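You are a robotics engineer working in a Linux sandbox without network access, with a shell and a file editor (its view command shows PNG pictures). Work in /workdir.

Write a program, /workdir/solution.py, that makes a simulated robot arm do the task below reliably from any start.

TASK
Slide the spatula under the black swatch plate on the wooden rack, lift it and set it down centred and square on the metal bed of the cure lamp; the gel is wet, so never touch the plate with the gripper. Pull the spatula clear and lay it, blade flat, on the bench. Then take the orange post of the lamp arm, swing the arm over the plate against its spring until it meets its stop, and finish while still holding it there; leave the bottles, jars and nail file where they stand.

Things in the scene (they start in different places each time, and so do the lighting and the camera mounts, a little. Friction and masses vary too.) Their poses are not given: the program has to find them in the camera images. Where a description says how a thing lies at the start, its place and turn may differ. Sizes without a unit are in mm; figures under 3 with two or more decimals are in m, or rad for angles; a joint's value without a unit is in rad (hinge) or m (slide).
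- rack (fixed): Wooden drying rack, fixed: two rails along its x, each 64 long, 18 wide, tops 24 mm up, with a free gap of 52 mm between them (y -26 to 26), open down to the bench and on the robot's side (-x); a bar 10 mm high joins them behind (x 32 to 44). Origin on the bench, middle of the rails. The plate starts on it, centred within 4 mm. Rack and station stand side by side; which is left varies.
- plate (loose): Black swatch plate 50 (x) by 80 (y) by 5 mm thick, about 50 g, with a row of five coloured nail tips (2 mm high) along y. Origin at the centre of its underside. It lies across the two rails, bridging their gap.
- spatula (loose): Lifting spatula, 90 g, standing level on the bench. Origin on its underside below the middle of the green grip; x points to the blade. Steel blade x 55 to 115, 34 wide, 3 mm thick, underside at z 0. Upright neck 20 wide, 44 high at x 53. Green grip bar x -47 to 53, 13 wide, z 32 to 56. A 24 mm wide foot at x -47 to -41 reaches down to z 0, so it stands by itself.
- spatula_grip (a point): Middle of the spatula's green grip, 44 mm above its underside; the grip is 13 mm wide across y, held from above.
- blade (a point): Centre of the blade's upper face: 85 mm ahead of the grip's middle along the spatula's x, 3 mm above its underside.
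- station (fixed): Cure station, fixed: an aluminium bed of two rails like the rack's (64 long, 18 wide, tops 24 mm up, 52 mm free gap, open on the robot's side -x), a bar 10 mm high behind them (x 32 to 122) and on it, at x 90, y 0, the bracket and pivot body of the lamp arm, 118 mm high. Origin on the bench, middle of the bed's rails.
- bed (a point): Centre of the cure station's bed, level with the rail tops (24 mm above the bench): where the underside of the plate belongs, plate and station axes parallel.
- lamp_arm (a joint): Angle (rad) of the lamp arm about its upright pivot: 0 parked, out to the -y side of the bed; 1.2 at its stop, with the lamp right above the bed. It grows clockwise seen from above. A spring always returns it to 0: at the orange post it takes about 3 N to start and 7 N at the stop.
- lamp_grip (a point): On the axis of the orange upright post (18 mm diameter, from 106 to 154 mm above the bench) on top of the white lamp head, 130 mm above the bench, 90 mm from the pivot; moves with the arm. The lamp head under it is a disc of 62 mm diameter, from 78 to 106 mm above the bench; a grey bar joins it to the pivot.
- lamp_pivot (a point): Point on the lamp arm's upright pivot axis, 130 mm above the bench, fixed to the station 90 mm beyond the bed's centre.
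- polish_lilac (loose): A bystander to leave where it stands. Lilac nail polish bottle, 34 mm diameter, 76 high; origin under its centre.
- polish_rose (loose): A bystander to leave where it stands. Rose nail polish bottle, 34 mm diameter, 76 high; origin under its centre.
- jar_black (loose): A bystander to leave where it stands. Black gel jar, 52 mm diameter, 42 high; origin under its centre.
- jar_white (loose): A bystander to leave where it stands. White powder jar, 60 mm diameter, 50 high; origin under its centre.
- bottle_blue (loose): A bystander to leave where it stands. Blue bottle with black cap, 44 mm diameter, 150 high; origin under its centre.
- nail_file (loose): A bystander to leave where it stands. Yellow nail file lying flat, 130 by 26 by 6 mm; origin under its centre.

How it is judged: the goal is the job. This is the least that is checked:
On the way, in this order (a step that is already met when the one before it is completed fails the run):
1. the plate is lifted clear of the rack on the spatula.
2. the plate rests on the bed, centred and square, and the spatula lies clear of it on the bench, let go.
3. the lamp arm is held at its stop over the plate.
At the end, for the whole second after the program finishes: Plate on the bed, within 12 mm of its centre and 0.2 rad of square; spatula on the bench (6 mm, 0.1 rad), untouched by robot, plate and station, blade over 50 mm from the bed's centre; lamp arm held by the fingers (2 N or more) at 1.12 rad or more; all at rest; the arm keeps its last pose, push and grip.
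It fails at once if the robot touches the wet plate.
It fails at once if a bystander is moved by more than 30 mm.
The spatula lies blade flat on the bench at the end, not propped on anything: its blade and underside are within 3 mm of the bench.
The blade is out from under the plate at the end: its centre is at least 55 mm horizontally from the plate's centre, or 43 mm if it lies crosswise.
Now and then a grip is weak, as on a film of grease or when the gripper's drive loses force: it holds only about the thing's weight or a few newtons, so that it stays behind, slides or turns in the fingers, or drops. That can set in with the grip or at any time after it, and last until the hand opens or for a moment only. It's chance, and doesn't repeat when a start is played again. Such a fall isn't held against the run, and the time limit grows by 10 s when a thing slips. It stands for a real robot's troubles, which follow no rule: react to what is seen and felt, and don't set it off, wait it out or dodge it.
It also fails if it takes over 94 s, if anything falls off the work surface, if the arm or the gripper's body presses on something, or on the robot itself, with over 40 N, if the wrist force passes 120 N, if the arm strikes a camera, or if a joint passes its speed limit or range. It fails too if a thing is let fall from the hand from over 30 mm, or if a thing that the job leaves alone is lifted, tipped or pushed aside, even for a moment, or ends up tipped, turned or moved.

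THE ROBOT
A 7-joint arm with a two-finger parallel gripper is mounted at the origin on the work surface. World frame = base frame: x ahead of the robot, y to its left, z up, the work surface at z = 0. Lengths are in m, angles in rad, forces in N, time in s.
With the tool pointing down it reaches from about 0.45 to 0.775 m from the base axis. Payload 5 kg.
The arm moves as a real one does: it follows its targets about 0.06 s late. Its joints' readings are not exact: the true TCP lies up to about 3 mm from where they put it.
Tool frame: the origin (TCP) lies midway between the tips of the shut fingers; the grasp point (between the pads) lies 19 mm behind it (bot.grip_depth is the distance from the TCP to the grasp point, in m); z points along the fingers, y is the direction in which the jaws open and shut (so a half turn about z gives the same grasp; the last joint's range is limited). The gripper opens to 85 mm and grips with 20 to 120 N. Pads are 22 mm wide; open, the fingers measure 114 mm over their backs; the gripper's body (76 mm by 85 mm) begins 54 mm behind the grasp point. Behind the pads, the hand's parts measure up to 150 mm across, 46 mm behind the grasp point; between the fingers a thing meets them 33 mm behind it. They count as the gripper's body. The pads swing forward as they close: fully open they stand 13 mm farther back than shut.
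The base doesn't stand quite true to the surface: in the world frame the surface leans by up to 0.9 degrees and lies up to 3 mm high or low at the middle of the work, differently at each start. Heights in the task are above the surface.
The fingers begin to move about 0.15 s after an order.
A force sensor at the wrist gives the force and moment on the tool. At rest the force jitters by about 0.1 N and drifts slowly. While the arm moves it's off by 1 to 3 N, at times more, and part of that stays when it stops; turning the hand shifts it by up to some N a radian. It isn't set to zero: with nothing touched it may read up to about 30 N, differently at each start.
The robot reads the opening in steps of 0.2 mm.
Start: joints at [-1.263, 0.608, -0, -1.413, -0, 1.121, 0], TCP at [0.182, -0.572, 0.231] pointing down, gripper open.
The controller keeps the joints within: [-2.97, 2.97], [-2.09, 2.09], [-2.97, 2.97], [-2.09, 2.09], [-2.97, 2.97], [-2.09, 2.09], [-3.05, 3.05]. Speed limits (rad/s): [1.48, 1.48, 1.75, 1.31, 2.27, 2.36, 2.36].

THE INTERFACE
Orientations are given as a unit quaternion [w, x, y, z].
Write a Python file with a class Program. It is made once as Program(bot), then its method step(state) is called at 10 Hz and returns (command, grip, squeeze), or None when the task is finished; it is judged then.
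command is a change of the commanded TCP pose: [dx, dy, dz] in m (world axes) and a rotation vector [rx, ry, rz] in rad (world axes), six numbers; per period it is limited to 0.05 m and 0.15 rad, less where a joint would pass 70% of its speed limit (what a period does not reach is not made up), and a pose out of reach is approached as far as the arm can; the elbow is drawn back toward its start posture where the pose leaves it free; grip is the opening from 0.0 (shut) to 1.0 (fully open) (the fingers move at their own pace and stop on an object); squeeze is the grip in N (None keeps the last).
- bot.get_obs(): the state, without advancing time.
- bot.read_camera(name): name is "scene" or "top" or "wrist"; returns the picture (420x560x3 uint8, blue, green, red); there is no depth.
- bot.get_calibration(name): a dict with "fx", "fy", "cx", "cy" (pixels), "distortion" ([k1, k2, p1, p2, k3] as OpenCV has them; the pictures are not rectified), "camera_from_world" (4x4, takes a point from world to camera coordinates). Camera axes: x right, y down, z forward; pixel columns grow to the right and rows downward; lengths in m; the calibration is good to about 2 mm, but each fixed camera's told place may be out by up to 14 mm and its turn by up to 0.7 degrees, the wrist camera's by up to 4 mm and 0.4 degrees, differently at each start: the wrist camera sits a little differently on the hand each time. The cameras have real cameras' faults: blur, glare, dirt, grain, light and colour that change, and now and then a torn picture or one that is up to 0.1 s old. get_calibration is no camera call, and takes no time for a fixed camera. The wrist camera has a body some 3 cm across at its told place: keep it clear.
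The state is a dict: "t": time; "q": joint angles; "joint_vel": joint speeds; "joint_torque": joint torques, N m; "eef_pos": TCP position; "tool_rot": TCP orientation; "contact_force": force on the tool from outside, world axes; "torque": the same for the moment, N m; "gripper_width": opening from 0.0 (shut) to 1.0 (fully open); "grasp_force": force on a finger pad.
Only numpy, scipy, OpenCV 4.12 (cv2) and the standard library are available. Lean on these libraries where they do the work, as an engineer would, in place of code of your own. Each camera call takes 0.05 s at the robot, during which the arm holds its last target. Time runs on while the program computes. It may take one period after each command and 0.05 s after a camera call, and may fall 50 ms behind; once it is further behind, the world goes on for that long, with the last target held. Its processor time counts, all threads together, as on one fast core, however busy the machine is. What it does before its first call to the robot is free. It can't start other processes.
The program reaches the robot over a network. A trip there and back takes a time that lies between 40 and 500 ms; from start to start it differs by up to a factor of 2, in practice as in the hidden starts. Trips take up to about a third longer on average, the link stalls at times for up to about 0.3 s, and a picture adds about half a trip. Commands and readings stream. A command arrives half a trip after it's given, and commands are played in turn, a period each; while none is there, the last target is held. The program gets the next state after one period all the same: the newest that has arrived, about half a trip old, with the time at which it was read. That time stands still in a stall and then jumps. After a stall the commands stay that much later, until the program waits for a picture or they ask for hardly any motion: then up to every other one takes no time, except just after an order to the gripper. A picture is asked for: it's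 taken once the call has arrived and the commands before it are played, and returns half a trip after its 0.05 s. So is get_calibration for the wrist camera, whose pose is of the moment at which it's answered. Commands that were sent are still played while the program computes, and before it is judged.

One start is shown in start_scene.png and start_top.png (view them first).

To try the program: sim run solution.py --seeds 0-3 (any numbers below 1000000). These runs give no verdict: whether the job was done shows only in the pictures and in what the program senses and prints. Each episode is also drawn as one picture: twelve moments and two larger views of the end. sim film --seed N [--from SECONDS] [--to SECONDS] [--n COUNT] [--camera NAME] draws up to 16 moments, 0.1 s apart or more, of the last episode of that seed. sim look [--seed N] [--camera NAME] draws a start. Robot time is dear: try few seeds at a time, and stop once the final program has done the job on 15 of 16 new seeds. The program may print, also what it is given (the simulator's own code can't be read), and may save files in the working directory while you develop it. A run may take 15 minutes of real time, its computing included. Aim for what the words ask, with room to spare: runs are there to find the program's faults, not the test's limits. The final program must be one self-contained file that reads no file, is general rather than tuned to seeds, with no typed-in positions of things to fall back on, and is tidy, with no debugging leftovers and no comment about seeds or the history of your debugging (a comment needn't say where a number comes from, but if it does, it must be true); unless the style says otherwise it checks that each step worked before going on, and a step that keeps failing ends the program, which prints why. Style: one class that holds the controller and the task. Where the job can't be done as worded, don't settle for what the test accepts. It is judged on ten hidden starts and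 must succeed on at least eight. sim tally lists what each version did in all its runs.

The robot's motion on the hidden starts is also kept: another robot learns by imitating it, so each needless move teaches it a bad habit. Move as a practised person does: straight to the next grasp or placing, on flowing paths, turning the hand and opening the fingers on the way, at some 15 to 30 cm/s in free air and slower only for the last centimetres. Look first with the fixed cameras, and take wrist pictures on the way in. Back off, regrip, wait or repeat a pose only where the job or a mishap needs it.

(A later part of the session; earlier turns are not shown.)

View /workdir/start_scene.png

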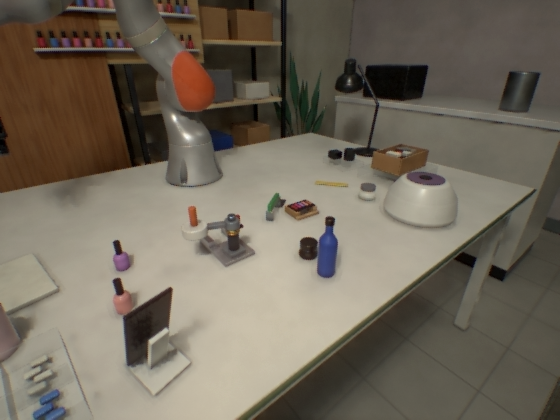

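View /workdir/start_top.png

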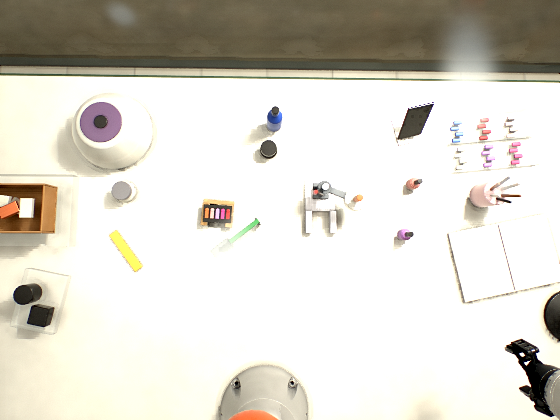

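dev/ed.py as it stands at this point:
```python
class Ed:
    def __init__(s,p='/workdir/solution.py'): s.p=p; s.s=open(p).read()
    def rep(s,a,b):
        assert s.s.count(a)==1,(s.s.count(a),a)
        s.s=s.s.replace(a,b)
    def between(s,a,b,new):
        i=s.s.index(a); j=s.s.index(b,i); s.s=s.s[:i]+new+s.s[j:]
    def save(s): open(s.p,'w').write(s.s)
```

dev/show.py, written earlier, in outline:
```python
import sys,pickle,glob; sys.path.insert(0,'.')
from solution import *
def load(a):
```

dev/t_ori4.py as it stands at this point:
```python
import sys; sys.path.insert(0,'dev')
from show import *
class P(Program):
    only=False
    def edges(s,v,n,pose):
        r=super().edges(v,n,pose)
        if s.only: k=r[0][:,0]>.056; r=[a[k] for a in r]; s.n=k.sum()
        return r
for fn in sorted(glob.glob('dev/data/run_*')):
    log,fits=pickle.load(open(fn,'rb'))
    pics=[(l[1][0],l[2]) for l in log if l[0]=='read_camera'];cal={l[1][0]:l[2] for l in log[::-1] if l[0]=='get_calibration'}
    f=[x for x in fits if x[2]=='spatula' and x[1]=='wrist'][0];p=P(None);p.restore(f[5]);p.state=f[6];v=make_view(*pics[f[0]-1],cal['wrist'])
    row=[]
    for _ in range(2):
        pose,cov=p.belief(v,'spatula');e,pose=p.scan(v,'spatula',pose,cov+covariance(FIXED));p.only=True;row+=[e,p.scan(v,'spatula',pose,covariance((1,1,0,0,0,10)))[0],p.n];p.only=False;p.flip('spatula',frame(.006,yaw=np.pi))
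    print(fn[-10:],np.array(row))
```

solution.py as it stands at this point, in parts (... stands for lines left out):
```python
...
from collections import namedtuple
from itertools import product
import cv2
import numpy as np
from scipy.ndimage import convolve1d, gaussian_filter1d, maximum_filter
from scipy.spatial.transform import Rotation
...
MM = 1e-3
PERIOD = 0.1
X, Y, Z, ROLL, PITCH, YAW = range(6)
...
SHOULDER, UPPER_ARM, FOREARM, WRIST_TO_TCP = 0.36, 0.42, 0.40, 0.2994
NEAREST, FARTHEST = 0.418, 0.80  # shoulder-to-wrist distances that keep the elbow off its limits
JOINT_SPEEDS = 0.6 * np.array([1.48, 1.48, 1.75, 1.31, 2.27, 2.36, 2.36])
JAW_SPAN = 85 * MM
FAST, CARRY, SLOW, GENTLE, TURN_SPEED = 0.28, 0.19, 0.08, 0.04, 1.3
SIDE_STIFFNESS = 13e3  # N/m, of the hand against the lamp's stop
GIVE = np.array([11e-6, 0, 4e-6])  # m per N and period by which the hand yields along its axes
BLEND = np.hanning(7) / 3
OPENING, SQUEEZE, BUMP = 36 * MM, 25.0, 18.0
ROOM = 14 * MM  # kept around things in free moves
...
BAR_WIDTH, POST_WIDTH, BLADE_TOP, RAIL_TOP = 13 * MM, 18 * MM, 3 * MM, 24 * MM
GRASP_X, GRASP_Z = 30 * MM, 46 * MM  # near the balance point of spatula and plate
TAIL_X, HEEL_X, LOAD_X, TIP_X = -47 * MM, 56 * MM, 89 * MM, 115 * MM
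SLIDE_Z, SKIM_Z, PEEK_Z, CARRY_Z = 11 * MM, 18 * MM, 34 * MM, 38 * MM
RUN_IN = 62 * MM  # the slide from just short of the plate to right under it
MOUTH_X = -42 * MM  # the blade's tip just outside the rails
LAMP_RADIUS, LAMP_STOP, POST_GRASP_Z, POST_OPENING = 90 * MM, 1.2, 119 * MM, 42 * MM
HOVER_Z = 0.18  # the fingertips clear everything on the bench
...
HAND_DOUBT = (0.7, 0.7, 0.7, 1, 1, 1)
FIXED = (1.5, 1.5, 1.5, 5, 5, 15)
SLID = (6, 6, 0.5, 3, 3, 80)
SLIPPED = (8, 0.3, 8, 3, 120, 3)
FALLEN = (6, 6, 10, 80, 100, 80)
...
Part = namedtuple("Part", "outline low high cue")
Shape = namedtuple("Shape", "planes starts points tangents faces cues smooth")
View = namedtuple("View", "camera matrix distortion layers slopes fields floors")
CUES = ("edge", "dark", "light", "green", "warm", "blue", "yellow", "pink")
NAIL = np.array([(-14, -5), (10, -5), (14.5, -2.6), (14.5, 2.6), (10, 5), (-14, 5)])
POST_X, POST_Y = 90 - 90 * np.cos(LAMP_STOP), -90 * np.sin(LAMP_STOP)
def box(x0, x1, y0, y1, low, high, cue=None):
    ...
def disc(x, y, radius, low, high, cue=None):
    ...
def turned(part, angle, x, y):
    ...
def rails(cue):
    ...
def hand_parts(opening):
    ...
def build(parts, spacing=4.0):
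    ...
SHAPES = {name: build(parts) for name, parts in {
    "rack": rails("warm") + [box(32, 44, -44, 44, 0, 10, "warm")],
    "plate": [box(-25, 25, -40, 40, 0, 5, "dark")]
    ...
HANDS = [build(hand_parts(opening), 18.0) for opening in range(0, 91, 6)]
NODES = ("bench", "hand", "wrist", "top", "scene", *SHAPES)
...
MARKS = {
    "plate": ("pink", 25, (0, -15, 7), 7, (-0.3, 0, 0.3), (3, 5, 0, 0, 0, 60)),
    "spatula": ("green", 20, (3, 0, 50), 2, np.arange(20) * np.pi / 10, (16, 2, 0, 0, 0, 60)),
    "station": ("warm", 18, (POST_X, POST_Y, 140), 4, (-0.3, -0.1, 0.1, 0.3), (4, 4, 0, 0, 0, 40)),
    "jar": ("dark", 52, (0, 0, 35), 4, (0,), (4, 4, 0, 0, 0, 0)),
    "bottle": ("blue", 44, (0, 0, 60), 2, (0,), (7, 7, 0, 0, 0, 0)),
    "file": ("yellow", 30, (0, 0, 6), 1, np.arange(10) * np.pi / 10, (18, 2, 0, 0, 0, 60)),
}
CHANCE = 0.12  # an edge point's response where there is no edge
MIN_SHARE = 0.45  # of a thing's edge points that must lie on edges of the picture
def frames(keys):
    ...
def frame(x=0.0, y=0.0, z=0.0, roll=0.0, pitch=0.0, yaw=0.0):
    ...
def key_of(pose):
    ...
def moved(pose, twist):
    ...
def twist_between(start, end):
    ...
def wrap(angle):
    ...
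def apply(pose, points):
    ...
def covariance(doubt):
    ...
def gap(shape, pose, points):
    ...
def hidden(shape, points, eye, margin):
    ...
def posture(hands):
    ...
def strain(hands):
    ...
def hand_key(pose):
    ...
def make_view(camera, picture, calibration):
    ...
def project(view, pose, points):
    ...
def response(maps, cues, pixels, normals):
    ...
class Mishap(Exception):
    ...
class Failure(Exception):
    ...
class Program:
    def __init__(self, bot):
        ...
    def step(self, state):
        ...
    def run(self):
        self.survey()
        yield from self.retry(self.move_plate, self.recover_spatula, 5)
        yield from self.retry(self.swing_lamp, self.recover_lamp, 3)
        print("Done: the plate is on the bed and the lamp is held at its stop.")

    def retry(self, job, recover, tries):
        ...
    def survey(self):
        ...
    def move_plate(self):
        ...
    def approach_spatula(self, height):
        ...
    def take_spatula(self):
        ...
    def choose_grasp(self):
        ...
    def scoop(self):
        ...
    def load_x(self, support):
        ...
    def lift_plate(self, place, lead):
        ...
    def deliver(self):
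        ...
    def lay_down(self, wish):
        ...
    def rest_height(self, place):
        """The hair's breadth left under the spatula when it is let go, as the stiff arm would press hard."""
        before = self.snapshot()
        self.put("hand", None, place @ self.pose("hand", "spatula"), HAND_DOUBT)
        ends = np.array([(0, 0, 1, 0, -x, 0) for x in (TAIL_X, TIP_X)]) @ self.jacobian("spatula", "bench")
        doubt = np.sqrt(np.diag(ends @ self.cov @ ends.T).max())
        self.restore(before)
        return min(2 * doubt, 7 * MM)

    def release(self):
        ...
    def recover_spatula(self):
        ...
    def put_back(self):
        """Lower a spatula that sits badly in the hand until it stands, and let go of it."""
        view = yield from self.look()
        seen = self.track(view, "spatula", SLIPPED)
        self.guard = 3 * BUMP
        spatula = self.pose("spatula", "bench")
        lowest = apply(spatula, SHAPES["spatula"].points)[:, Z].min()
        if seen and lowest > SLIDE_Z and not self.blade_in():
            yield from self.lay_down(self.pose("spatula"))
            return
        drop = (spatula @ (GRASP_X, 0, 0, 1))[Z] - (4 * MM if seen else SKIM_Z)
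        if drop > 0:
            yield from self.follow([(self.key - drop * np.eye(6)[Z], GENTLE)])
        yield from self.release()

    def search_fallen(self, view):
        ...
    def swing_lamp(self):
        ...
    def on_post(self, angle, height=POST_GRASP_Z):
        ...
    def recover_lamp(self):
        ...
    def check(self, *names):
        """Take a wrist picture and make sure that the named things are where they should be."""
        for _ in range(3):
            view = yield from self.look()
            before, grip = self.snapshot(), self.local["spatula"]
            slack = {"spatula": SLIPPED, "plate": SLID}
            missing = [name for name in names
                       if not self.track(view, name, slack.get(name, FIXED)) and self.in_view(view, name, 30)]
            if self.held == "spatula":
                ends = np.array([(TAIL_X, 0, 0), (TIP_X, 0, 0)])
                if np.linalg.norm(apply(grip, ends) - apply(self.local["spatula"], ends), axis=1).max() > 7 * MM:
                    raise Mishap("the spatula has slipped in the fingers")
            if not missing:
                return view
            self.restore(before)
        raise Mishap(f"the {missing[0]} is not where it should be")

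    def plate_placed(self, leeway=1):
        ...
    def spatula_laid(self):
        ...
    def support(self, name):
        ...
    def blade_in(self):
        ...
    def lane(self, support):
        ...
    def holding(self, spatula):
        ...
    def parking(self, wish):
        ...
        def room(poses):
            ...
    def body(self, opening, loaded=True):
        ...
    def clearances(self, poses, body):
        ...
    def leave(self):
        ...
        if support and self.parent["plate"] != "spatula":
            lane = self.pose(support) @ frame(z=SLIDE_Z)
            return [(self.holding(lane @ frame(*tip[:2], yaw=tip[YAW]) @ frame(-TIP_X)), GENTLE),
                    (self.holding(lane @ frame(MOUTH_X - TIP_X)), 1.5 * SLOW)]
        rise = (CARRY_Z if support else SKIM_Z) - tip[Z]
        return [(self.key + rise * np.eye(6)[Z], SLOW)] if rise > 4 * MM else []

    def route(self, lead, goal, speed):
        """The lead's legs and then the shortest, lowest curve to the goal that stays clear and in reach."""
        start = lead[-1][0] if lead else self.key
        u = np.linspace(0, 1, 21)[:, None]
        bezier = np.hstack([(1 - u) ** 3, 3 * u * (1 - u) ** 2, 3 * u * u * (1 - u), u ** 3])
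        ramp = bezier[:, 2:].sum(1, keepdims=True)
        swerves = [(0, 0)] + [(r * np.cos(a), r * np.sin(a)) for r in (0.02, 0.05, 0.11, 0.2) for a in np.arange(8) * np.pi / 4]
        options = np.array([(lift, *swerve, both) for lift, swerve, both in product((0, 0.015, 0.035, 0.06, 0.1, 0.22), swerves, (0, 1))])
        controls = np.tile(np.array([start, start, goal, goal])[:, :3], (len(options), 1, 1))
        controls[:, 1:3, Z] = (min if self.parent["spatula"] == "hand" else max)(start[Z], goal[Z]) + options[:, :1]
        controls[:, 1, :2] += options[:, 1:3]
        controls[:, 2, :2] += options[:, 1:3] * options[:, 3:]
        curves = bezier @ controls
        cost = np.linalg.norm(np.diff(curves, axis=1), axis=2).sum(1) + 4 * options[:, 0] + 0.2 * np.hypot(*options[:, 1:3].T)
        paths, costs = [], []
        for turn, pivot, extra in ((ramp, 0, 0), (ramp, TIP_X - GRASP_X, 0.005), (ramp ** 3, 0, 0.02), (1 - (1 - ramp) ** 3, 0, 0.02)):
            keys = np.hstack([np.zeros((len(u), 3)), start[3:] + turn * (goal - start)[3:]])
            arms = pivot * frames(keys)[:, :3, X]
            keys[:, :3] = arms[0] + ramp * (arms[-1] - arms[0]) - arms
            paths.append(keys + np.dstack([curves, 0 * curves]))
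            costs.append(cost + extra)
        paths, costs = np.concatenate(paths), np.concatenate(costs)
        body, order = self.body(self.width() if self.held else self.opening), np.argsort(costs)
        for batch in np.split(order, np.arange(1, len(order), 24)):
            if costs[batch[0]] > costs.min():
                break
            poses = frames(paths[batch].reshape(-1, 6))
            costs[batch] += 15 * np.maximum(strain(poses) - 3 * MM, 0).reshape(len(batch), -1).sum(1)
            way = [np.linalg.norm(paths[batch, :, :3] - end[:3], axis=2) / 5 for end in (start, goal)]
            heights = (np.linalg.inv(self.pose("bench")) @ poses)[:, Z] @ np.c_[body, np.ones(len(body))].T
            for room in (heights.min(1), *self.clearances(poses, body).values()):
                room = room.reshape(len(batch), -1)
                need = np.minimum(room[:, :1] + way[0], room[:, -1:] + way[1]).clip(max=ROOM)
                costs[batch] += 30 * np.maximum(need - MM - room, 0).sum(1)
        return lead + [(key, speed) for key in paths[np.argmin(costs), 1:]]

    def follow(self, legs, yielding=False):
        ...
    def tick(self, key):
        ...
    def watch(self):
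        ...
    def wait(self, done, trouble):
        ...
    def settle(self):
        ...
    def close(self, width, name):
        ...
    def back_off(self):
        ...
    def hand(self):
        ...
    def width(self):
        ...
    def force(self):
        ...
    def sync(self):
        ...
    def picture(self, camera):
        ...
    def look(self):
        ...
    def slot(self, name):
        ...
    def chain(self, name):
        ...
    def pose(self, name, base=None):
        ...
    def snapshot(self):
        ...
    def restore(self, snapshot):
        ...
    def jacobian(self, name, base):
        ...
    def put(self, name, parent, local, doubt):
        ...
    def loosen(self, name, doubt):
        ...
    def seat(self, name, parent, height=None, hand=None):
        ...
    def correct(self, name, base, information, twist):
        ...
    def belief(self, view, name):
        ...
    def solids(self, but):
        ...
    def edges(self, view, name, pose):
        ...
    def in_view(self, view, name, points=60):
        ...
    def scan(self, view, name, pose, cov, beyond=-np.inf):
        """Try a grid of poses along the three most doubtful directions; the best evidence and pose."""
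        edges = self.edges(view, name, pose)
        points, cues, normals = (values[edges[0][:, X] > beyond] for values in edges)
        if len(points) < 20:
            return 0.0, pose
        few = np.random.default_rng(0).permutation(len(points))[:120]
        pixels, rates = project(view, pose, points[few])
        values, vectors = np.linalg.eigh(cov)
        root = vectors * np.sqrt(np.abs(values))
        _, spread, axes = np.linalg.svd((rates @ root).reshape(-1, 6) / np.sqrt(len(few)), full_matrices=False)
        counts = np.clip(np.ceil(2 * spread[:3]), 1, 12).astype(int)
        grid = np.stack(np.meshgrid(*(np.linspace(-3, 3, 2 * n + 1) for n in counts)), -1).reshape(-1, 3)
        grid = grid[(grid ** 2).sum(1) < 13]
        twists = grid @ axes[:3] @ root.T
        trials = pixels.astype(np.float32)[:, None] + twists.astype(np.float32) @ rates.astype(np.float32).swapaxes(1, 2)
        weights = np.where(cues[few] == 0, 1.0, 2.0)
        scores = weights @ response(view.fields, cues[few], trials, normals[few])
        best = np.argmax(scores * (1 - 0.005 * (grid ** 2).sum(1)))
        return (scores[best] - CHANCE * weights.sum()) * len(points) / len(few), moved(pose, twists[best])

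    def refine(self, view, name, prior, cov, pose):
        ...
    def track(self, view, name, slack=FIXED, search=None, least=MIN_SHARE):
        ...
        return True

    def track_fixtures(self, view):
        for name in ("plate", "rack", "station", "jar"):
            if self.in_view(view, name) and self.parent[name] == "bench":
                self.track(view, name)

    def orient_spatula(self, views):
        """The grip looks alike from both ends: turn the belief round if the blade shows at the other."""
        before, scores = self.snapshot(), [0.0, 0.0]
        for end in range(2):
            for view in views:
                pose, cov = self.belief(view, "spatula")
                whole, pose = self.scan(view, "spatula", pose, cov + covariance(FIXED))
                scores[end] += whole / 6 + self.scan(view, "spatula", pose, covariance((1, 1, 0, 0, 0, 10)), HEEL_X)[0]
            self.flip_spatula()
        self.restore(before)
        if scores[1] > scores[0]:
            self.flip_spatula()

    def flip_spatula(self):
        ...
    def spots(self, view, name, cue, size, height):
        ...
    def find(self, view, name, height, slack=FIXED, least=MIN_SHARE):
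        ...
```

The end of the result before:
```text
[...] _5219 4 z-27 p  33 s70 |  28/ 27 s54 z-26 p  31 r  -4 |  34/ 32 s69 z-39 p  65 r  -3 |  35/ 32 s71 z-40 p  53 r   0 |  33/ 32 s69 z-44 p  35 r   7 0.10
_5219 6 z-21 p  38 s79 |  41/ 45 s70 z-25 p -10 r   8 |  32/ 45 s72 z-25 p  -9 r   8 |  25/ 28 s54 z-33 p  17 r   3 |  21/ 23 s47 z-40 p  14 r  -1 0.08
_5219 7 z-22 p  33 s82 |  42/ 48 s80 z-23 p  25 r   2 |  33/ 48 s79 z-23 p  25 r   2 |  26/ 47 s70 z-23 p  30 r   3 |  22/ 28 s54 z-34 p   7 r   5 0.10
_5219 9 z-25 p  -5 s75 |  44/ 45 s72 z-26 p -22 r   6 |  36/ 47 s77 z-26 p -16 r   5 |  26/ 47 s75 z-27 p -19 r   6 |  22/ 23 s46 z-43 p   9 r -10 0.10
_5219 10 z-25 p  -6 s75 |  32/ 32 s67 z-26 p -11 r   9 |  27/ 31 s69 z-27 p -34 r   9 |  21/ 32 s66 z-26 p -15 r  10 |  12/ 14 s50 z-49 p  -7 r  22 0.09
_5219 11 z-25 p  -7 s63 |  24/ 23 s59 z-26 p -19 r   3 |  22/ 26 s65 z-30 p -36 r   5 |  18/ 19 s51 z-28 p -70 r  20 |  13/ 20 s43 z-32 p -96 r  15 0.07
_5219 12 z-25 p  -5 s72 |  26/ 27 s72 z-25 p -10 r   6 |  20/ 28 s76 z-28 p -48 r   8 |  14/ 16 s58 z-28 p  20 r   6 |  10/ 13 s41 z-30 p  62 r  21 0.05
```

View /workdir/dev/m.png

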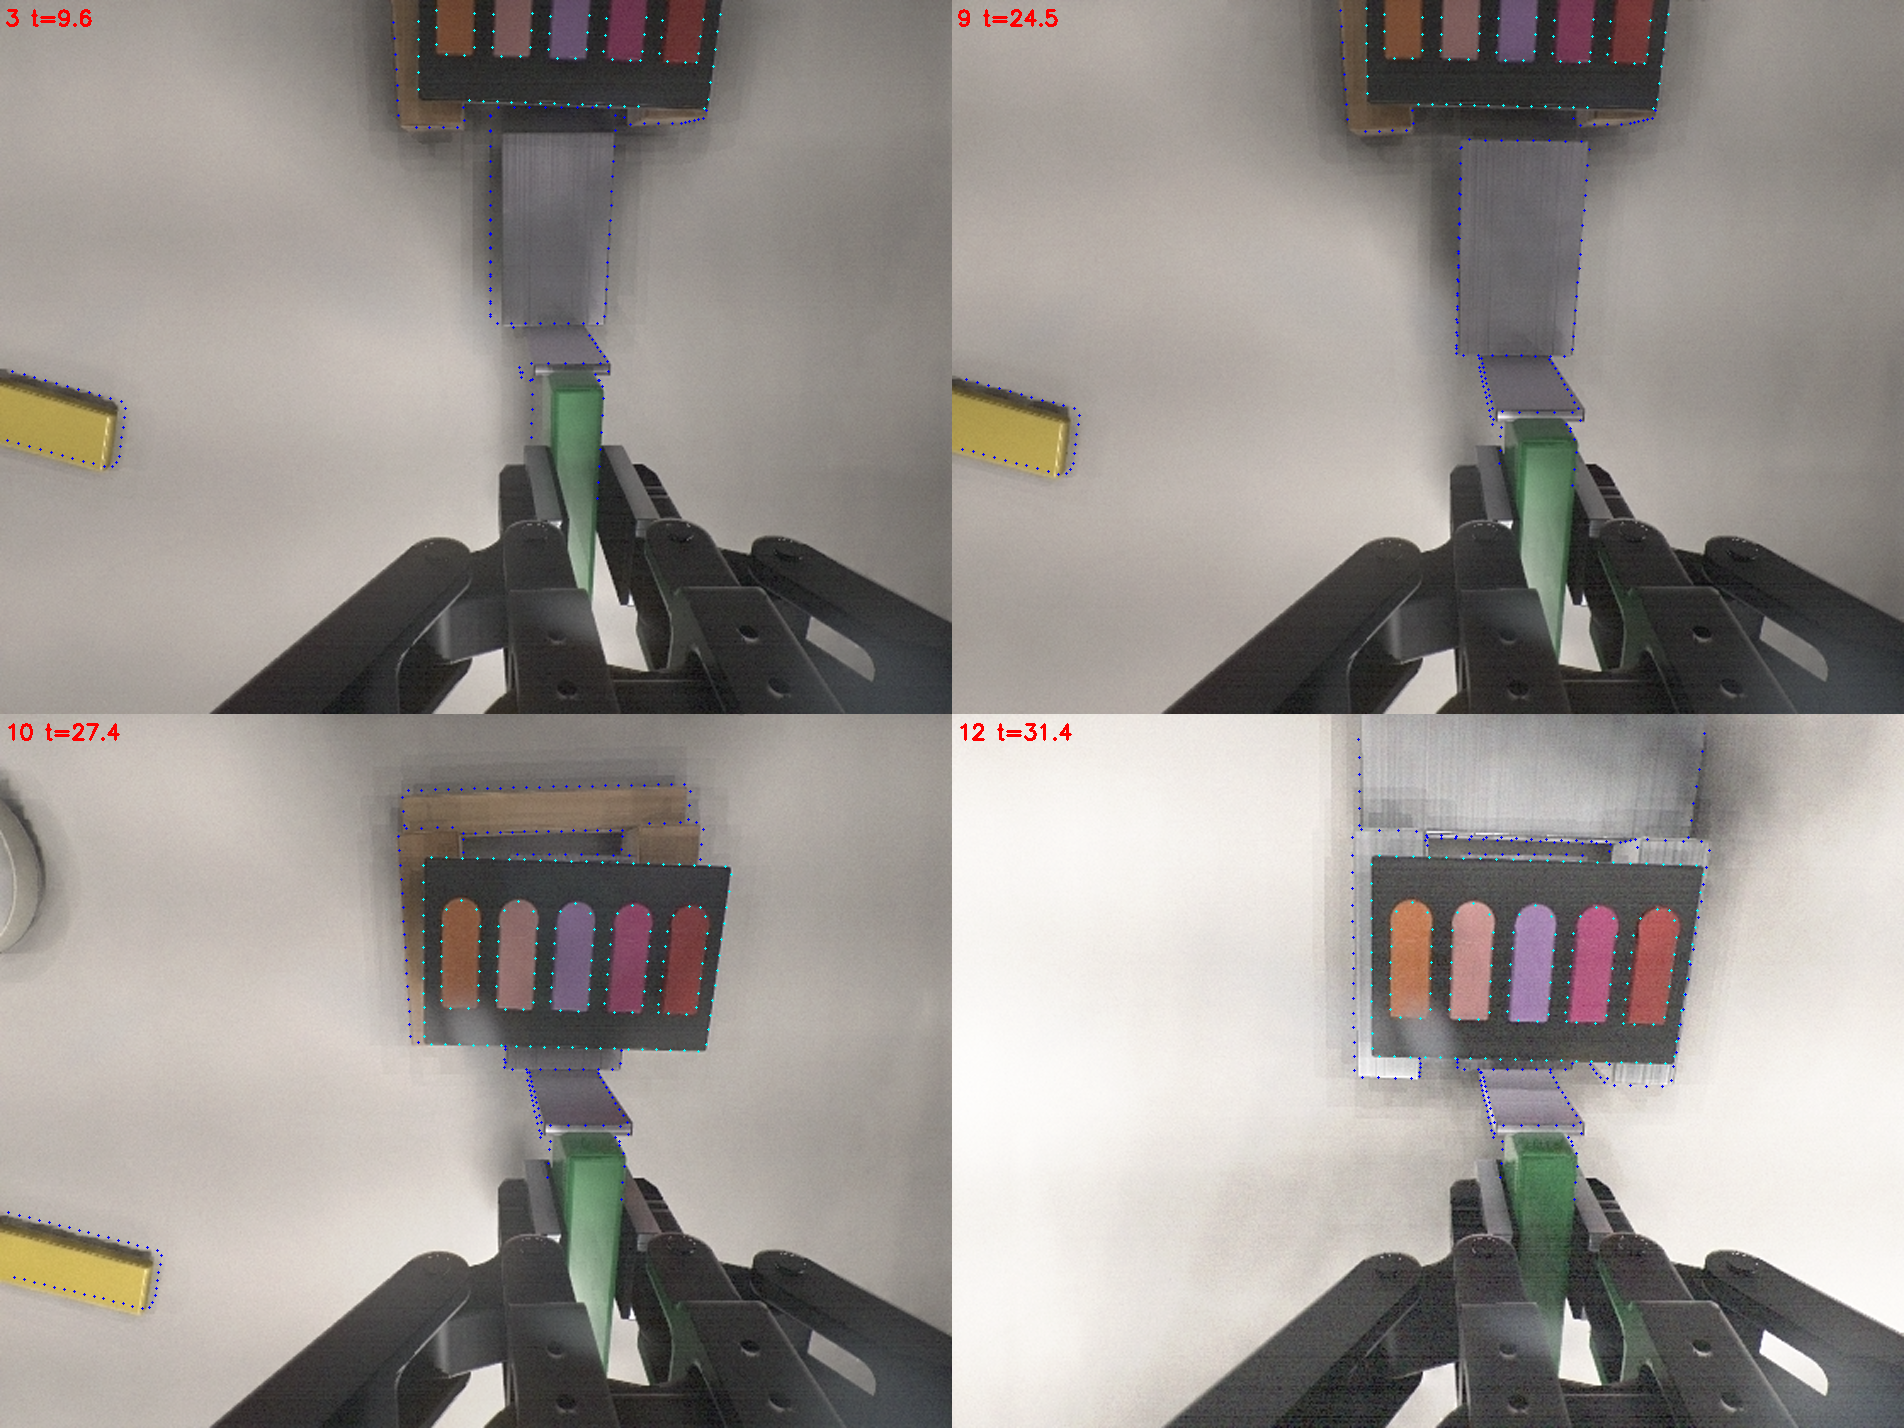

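```bash
cd /workdir; python3 - <<'E'
import sys; sys.path.insert(0,'dev')
from ed import Ed
e=Ed()
e.rep('''        seen = self.track(view, "spatula", SLIPPED)
        self.guard = 3 * BUMP
''','''        self.notice_sag(view)
        seen = self.track(view, "spatula", SLIPPED)
        self.guard = BUMP
''')
e.rep("(4 * MM if seen else SKIM_Z)","(9 * MM if seen else SKIM_Z)")
e.rep("return min(2 * doubt, 7 * MM)","return min(2 * doubt, 9 * MM)")
e.rep('''            slack = {"spatula": SLIPPED, "plate": SLID}
''','''            if self.held == "spatula":
                self.notice_sag(view)
            slack = {"spatula": SLIPPED, "plate": SLID}
''')
e.rep('''    def orient_spatula(''','''    def notice_sag(self, view):
        """A spatula that slid down the fingers looks much the same, only smaller: try that reading too."""
        pose, doubt = self.pose("spatula", "wrist"), (6, 1.5, 2, 10, 70, 10)
        firm, sagged = (self.scan(view, "spatula", pose @ frame(z=z), covariance(doubt)) for z in (0, -18 * MM))
        if sagged[0] > 1.08 * max(firm[0], 15) + 2:
            self.put("spatula", "hand", self.local["wrist"] @ sagged[1], (5, 1.5, 5, 20, 60, 15))

    def orient_spatula(''')
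e.save()
E
cat > dev/t_sag.py <<'E'
import sys,time; sys.path.insert(0,'dev')
from show import *
for fn in sorted(glob.glob('dev/data/run_*'))[1:]:
    log,fits=pickle.load(open(fn,'rb'))
    pics=[(l[1][0],l[2]) for l in log if l[0]=='read_camera'];cal={l[1][0]:l[2] for l in log[::-1] if l[0]=='get_calibration'}
    done=set();row=[]
    for k,f in enumerate(fits):
        if f[2]!='spatula' or f[5][1]['spatula']!='hand' or f[0] in done: continue
        done.add(f[0])
        p=Program(None);p.restore(tuple(x.copy() for x in f[5]));p.state=f[6];v=make_view(*pics[f[0]-1],cal['wrist'])
        if '5219' in fn and f[0]<6: p.local['spatula']=frame(-.03,0,-.027)
        pose=p.pose('spatula','wrist');a,b=(p.scan(v,'spatula',pose@frame(z=z),covariance((6,1.5,2,10,70,10)))[0] for z in (0,-.018))
        row.append('%.2f'%(b/(1.08*max(a,15)+2)))
        if b>1.08*max(a,15)+2: p.notice_sag(v);p.track(v,'spatula',SLIPPED);row.append(str(key_of(p.local['spatula'])*1000))
    print(fn[-9:-4],*row)
E
OMP_NUM_THREADS=1 python3 dev/t_sag.py
```

```text
16091 0.73 0.68 0.67 0.57
16092 0.72 0.64 0.64 0.55
16093 0.68 0.81 0.63 0.74
19425 0.71 0.51 0.72 0.75 0.61
19426 0.62 0.62 0.63 0.63 0.66 0.65
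19429 0.76 0.76 0.77 0.77 0.74 0.74 0.74 0.74 0.74 0.74 0.74 0.73 0.71 0.72 0.73 0.72 0.82 0.80 0.81
19430 0.50 0.52 0.66 0.59
25408 0.74 0.63
26412
27403 0.55
28520 0.65 0.74 0.59
29578 0.96
30486 0.49 0.86
32230 0.50 0.71 0.69 0.69 0.61
6_840 0.60 0.60 0.56 0.53 0.56
_2038 0.78 0.68 0.64 0.63 0.71
_3182 0.56 0.53 0.62 0.56
_5219 1.15 [-26.2  -3.9 -46.3  -0.9  21.1  -1.4] 1.11 [-26.2  -3.1 -46.5   2.5  21.8   3.7] 0.50 0.44 0.49 0.58 0.65 0.52
```

```bash
cd /workdir; python3 - <<'E'
import re
s=open('solution.py').read()
for i,l in enumerate(s.split('\n'),1):
    if len(l)>120: print(i,len(l),l)
names=set(re.findall(r'\b[A-Z][A-Z_]{2,}\b',s))|set(re.findall(r'def (\w+)',s))
print([n for n in names if len(re.findall(r'\b'+n+r'\b',s))<2])
E
python3 -m pyflakes solution.py; grep -n "upset\|handled" solution.py
```

```text
565 121         return hand_key(self.pose("station") @ frame(LAMP_RADIUS, z=height, yaw=LAMP_STOP - angle) @ frame(-LAMP_RADIUS))
602 121         return self.parent["plate"] == "bench" and np.hypot(*key[:2]) < 5 * MM * leeway and abs(key[YAW]) < 0.09 * leeway
610 121         return abs(key[Z]) < 4 * MM and np.abs(key[ROLL:YAW]).max() < 0.06 and np.hypot(*blade) > 0.062 and room > 3 * MM
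624 121         return self.pose(support) @ frame(y=np.clip(plate[Y], -3.5 * MM, 3.5 * MM), yaw=np.clip(plate[YAW], -0.03, 0.03))
669 121         points = (poses[..., :3, :].reshape(-1, 4) @ np.c_[body, np.ones(len(body))].T).reshape(*poses.shape[:-2], 3, -1)
694 128         swerves = [(0, 0)] + [(r * np.cos(a), r * np.sin(a)) for r in (0.02, 0.05, 0.11, 0.2) for a in np.arange(8) * np.pi / 4]
695 138         options = np.array([(lift, *swerve, both) for lift, swerve, both in product((0, 0.015, 0.035, 0.06, 0.1, 0.22), swerves, (0, 1))])
701 126         cost = np.linalg.norm(np.diff(curves, axis=1), axis=2).sum(1) + 4 * options[:, 0] + 0.2 * np.hypot(*options[:, 1:3].T)
703 135         for turn, pivot, extra in ((ramp, 0, 0), (ramp, TIP_X - GRASP_X, 0.005), (ramp ** 3, 0, 0.02), (1 - (1 - ramp) ** 3, 0, 0.02)):
936 121         trials = pixels.astype(np.float32)[:, None] + twists.astype(np.float32) @ rates.astype(np.float32).swapaxes(1, 2)
['__init__', 'ZYZ', 'TCP', 'INTER_LINEAR']
291:        self.trail, self.handled, self.upset = [], False, False
376:            if self.upset:
378:                self.upset = not seen
381:                if not self.handled:
399:            self.handled = True
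493:        self.held, self.guard, self.upset = None, np.inf, True
```

```bash
cd /workdir; python3 - <<'E'
import sys; sys.path.insert(0,'dev')
from ed import Ed
e=Ed()
e.rep('''        return hand_key(self.pose("station") @ frame(LAMP_RADIUS, z=height, yaw=LAMP_STOP - angle) @ frame(-LAMP_RADIUS))
''','''        pivot = self.pose("station") @ frame(LAMP_RADIUS, z=height, yaw=LAMP_STOP - angle)
        return hand_key(pivot @ frame(-LAMP_RADIUS))
''')
e.rep('''        return self.parent["plate"] == "bench" and np.hypot(*key[:2]) < 5 * MM * leeway and abs(key[YAW]) < 0.09 * leeway
''','''        true = np.hypot(*key[:2]) < 5 * MM * leeway and abs(key[YAW]) < 0.09 * leeway
        return true and self.parent["plate"] == "bench"
'''.replace('true','aligned'))
e.rep('''        return abs(key[Z]) < 4 * MM and np.abs(key[ROLL:YAW]).max() < 0.06 and np.hypot(*blade) > 0.062 and room > 3 * MM
''','''        level = abs(key[Z]) < 4 * MM and np.abs(key[ROLL:YAW]).max() < 0.06
        return level and np.hypot(*blade) > 0.062 and room > 3 * MM
''')
e.rep('''        return self.pose(support) @ frame(y=np.clip(plate[Y], -3.5 * MM, 3.5 * MM), yaw=np.clip(plate[YAW], -0.03, 0.03))
''','''        y, yaw = np.clip(plate[Y], -3.5 * MM, 3.5 * MM), np.clip(plate[YAW], -0.03, 0.03)
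        return self.pose(support) @ frame(y=y, yaw=yaw)
''')
e.rep('''        points = (poses[..., :3, :].reshape(-1, 4) @ np.c_[body, np.ones(len(body))].T).reshape(*poses.shape[:-2], 3, -1)
        return {name: gap(shape, self.pose(name), points.swapaxes(-1, -2)).min(-1)
''','''        points = poses[..., :3, :].reshape(-1, 4) @ np.c_[body, np.ones(len(body))].T
        points = points.reshape(*poses.shape[:-2], 3, -1).swapaxes(-1, -2)
        return {name: gap(shape, self.pose(name), points).min(-1)
''')
e.between('    def route(','        body, order =','''    def curves(self, start, goal):
        """Candidate paths of keys, raised, swerving and turning early or late, with the cost of each detour."""
        u = np.linspace(0, 1, 21)[:, None]
        bezier = np.hstack([(1 - u) ** 3, 3 * u * (1 - u) ** 2, 3 * u * u * (1 - u), u ** 3])
        ramp = bezier[:, 2:].sum(1, keepdims=True)
        swerves = [(0, 0)] + [(r * np.cos(a), r * np.sin(a))
                              for r, a in product((0.02, 0.05, 0.11, 0.2), np.arange(8) * np.pi / 4)]
        options = np.array([(lift, *swerve, both)
                            for lift, swerve, both in product((0, 0.015, 0.035, 0.06, 0.1, 0.22), swerves, (0, 1))])
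        lifts, sideways, both = options[:, :1], options[:, 1:3], options[:, 3:]
        controls = np.tile(np.array([start, start, goal, goal])[:, :3], (len(options), 1, 1))
        controls[:, 1:3, Z] = (min if self.parent["spatula"] == "hand" else max)(start[Z], goal[Z]) + lifts
        controls[:, 1, :2] += sideways
        controls[:, 2, :2] += sideways * both
        lines = bezier @ controls
        cost = np.linalg.norm(np.diff(lines, axis=1), axis=2).sum(1) + 4 * lifts[:, 0] + 0.2 * np.hypot(*sideways.T)
        paths, costs = [], []
        for turn, pivot, extra in ((ramp, 0, 0), (ramp, TIP_X - GRASP_X, 0.005),
                                   (ramp ** 3, 0, 0.02), (1 - (1 - ramp) ** 3, 0, 0.02)):
            keys = np.hstack([np.zeros((len(u), 3)), start[3:] + turn * (goal - start)[3:]])
            arms = pivot * frames(keys)[:, :3, X]
            keys[:, :3] = arms[0] + ramp * (arms[-1] - arms[0]) - arms
            paths.append(keys + np.dstack([lines, 0 * lines]))
            costs.append(cost + extra)
        return np.concatenate(paths), np.concatenate(costs)

    def route(self, lead, goal, speed):
        """The lead's legs and then the shortest, lowest curve to the goal that stays clear and in reach."""
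        start = lead[-1][0] if lead else self.key
        paths, costs = self.curves(start, goal)
''')
e.rep('''        trials = pixels.astype(np.float32)[:, None] + twists.astype(np.float32) @ rates.astype(np.float32).swapaxes(1, 2)
''','''        trials = np.float32(pixels)[:, None] + np.float32(twists) @ np.float32(rates).swapaxes(1, 2)
''')
e.rep('''        print("Done: the plate is on the bed and the lamp is held at its stop.")
''','''        plate = key_of(self.pose("plate", "station"))
        print(f"Done: the plate lies {np.hypot(*plate[:2]) / MM:.1f} mm and {abs(plate[YAW]):.3f} rad off the bed's "
              f"centre, and the lamp is held at its stop with {np.linalg.norm(self.force()):.0f} N.")
''')
e.rep('''        """Try a grid of poses along the three most doubtful directions; the best evidence and pose."""
''','''        """Try the edges beyond some x at poses along the three most doubtful directions; best evidence and pose."""
''')
e.save()
E
python3 -m pyflakes solution.py; awk 'length>120' solution.py; md5sum solution.py; sim run solution.py --seeds 1000-1003 | tee -a dev/final.txt
```

```text
e9431e4483e7cb7a5d05c4fc81d1b249  solution.py
seed 1000: ran (32.01 s, 1.17 s of it while the program computed)
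  peaks (forces smoothed over 0.04 s; joint_speed as a share of its limit): {'wrist_N': 16.11, 'joint_speed': 0.57}
  printed:
    Done: the plate lies 1.3 mm and 0.006 rad off the bed's centre, and the lamp is held at its stop with 15 N.
seed 1001: ran (25.97 s, 0.88 s of it while the program computed)
  peaks (forces smoothed over 0.04 s; joint_speed as a share of its limit): {'wrist_N': 17.08, 'joint_speed': 0.56}
  printed:
    Done: the plate lies 1.6 mm and 0.009 rad off the bed's centre, and the lamp is held at its stop with 10 N.
seed 1002: ran (27.02 s, 1.04 s of it while the program computed)
  peaks (forces smoothed over 0.04 s; joint_speed as a share of its limit): {'wrist_N': 16.85, 'joint_speed': 0.53}
  printed:
    Done: the plate lies 1.2 mm and 0.004 rad off the bed's centre, and the lamp is held at its stop with 16 N.
seed 1003: ran (25.25 s, 0.97 s of it while the program computed)
  peaks (forces smoothed over 0.04 s; joint_speed as a share of its limit): {'wrist_N': 14.24, 'joint_speed': 0.57}
  printed:
    Done: the plate lies 1.8 mm and 0.000 rad off the bed's centre, and the lamp is held at its stop with 14 N.
seed 1000 drawn, picture: /workdir/pics/film_25_1000.png
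seed 1001 drawn, picture: /workdir/pics/film_25_1001.png
seed 1002 drawn, picture: /workdir/pics/film_25_1002.png
seed 1003 drawn, picture: /workdir/pics/film_25_1003.png
4 run
```

View /workdir/pics/film_25_1000.png

View /workdir/pics/film_25_1001.png

View /workdir/pics/film_25_1002.png

View /workdir/pics/film_25_1003.png

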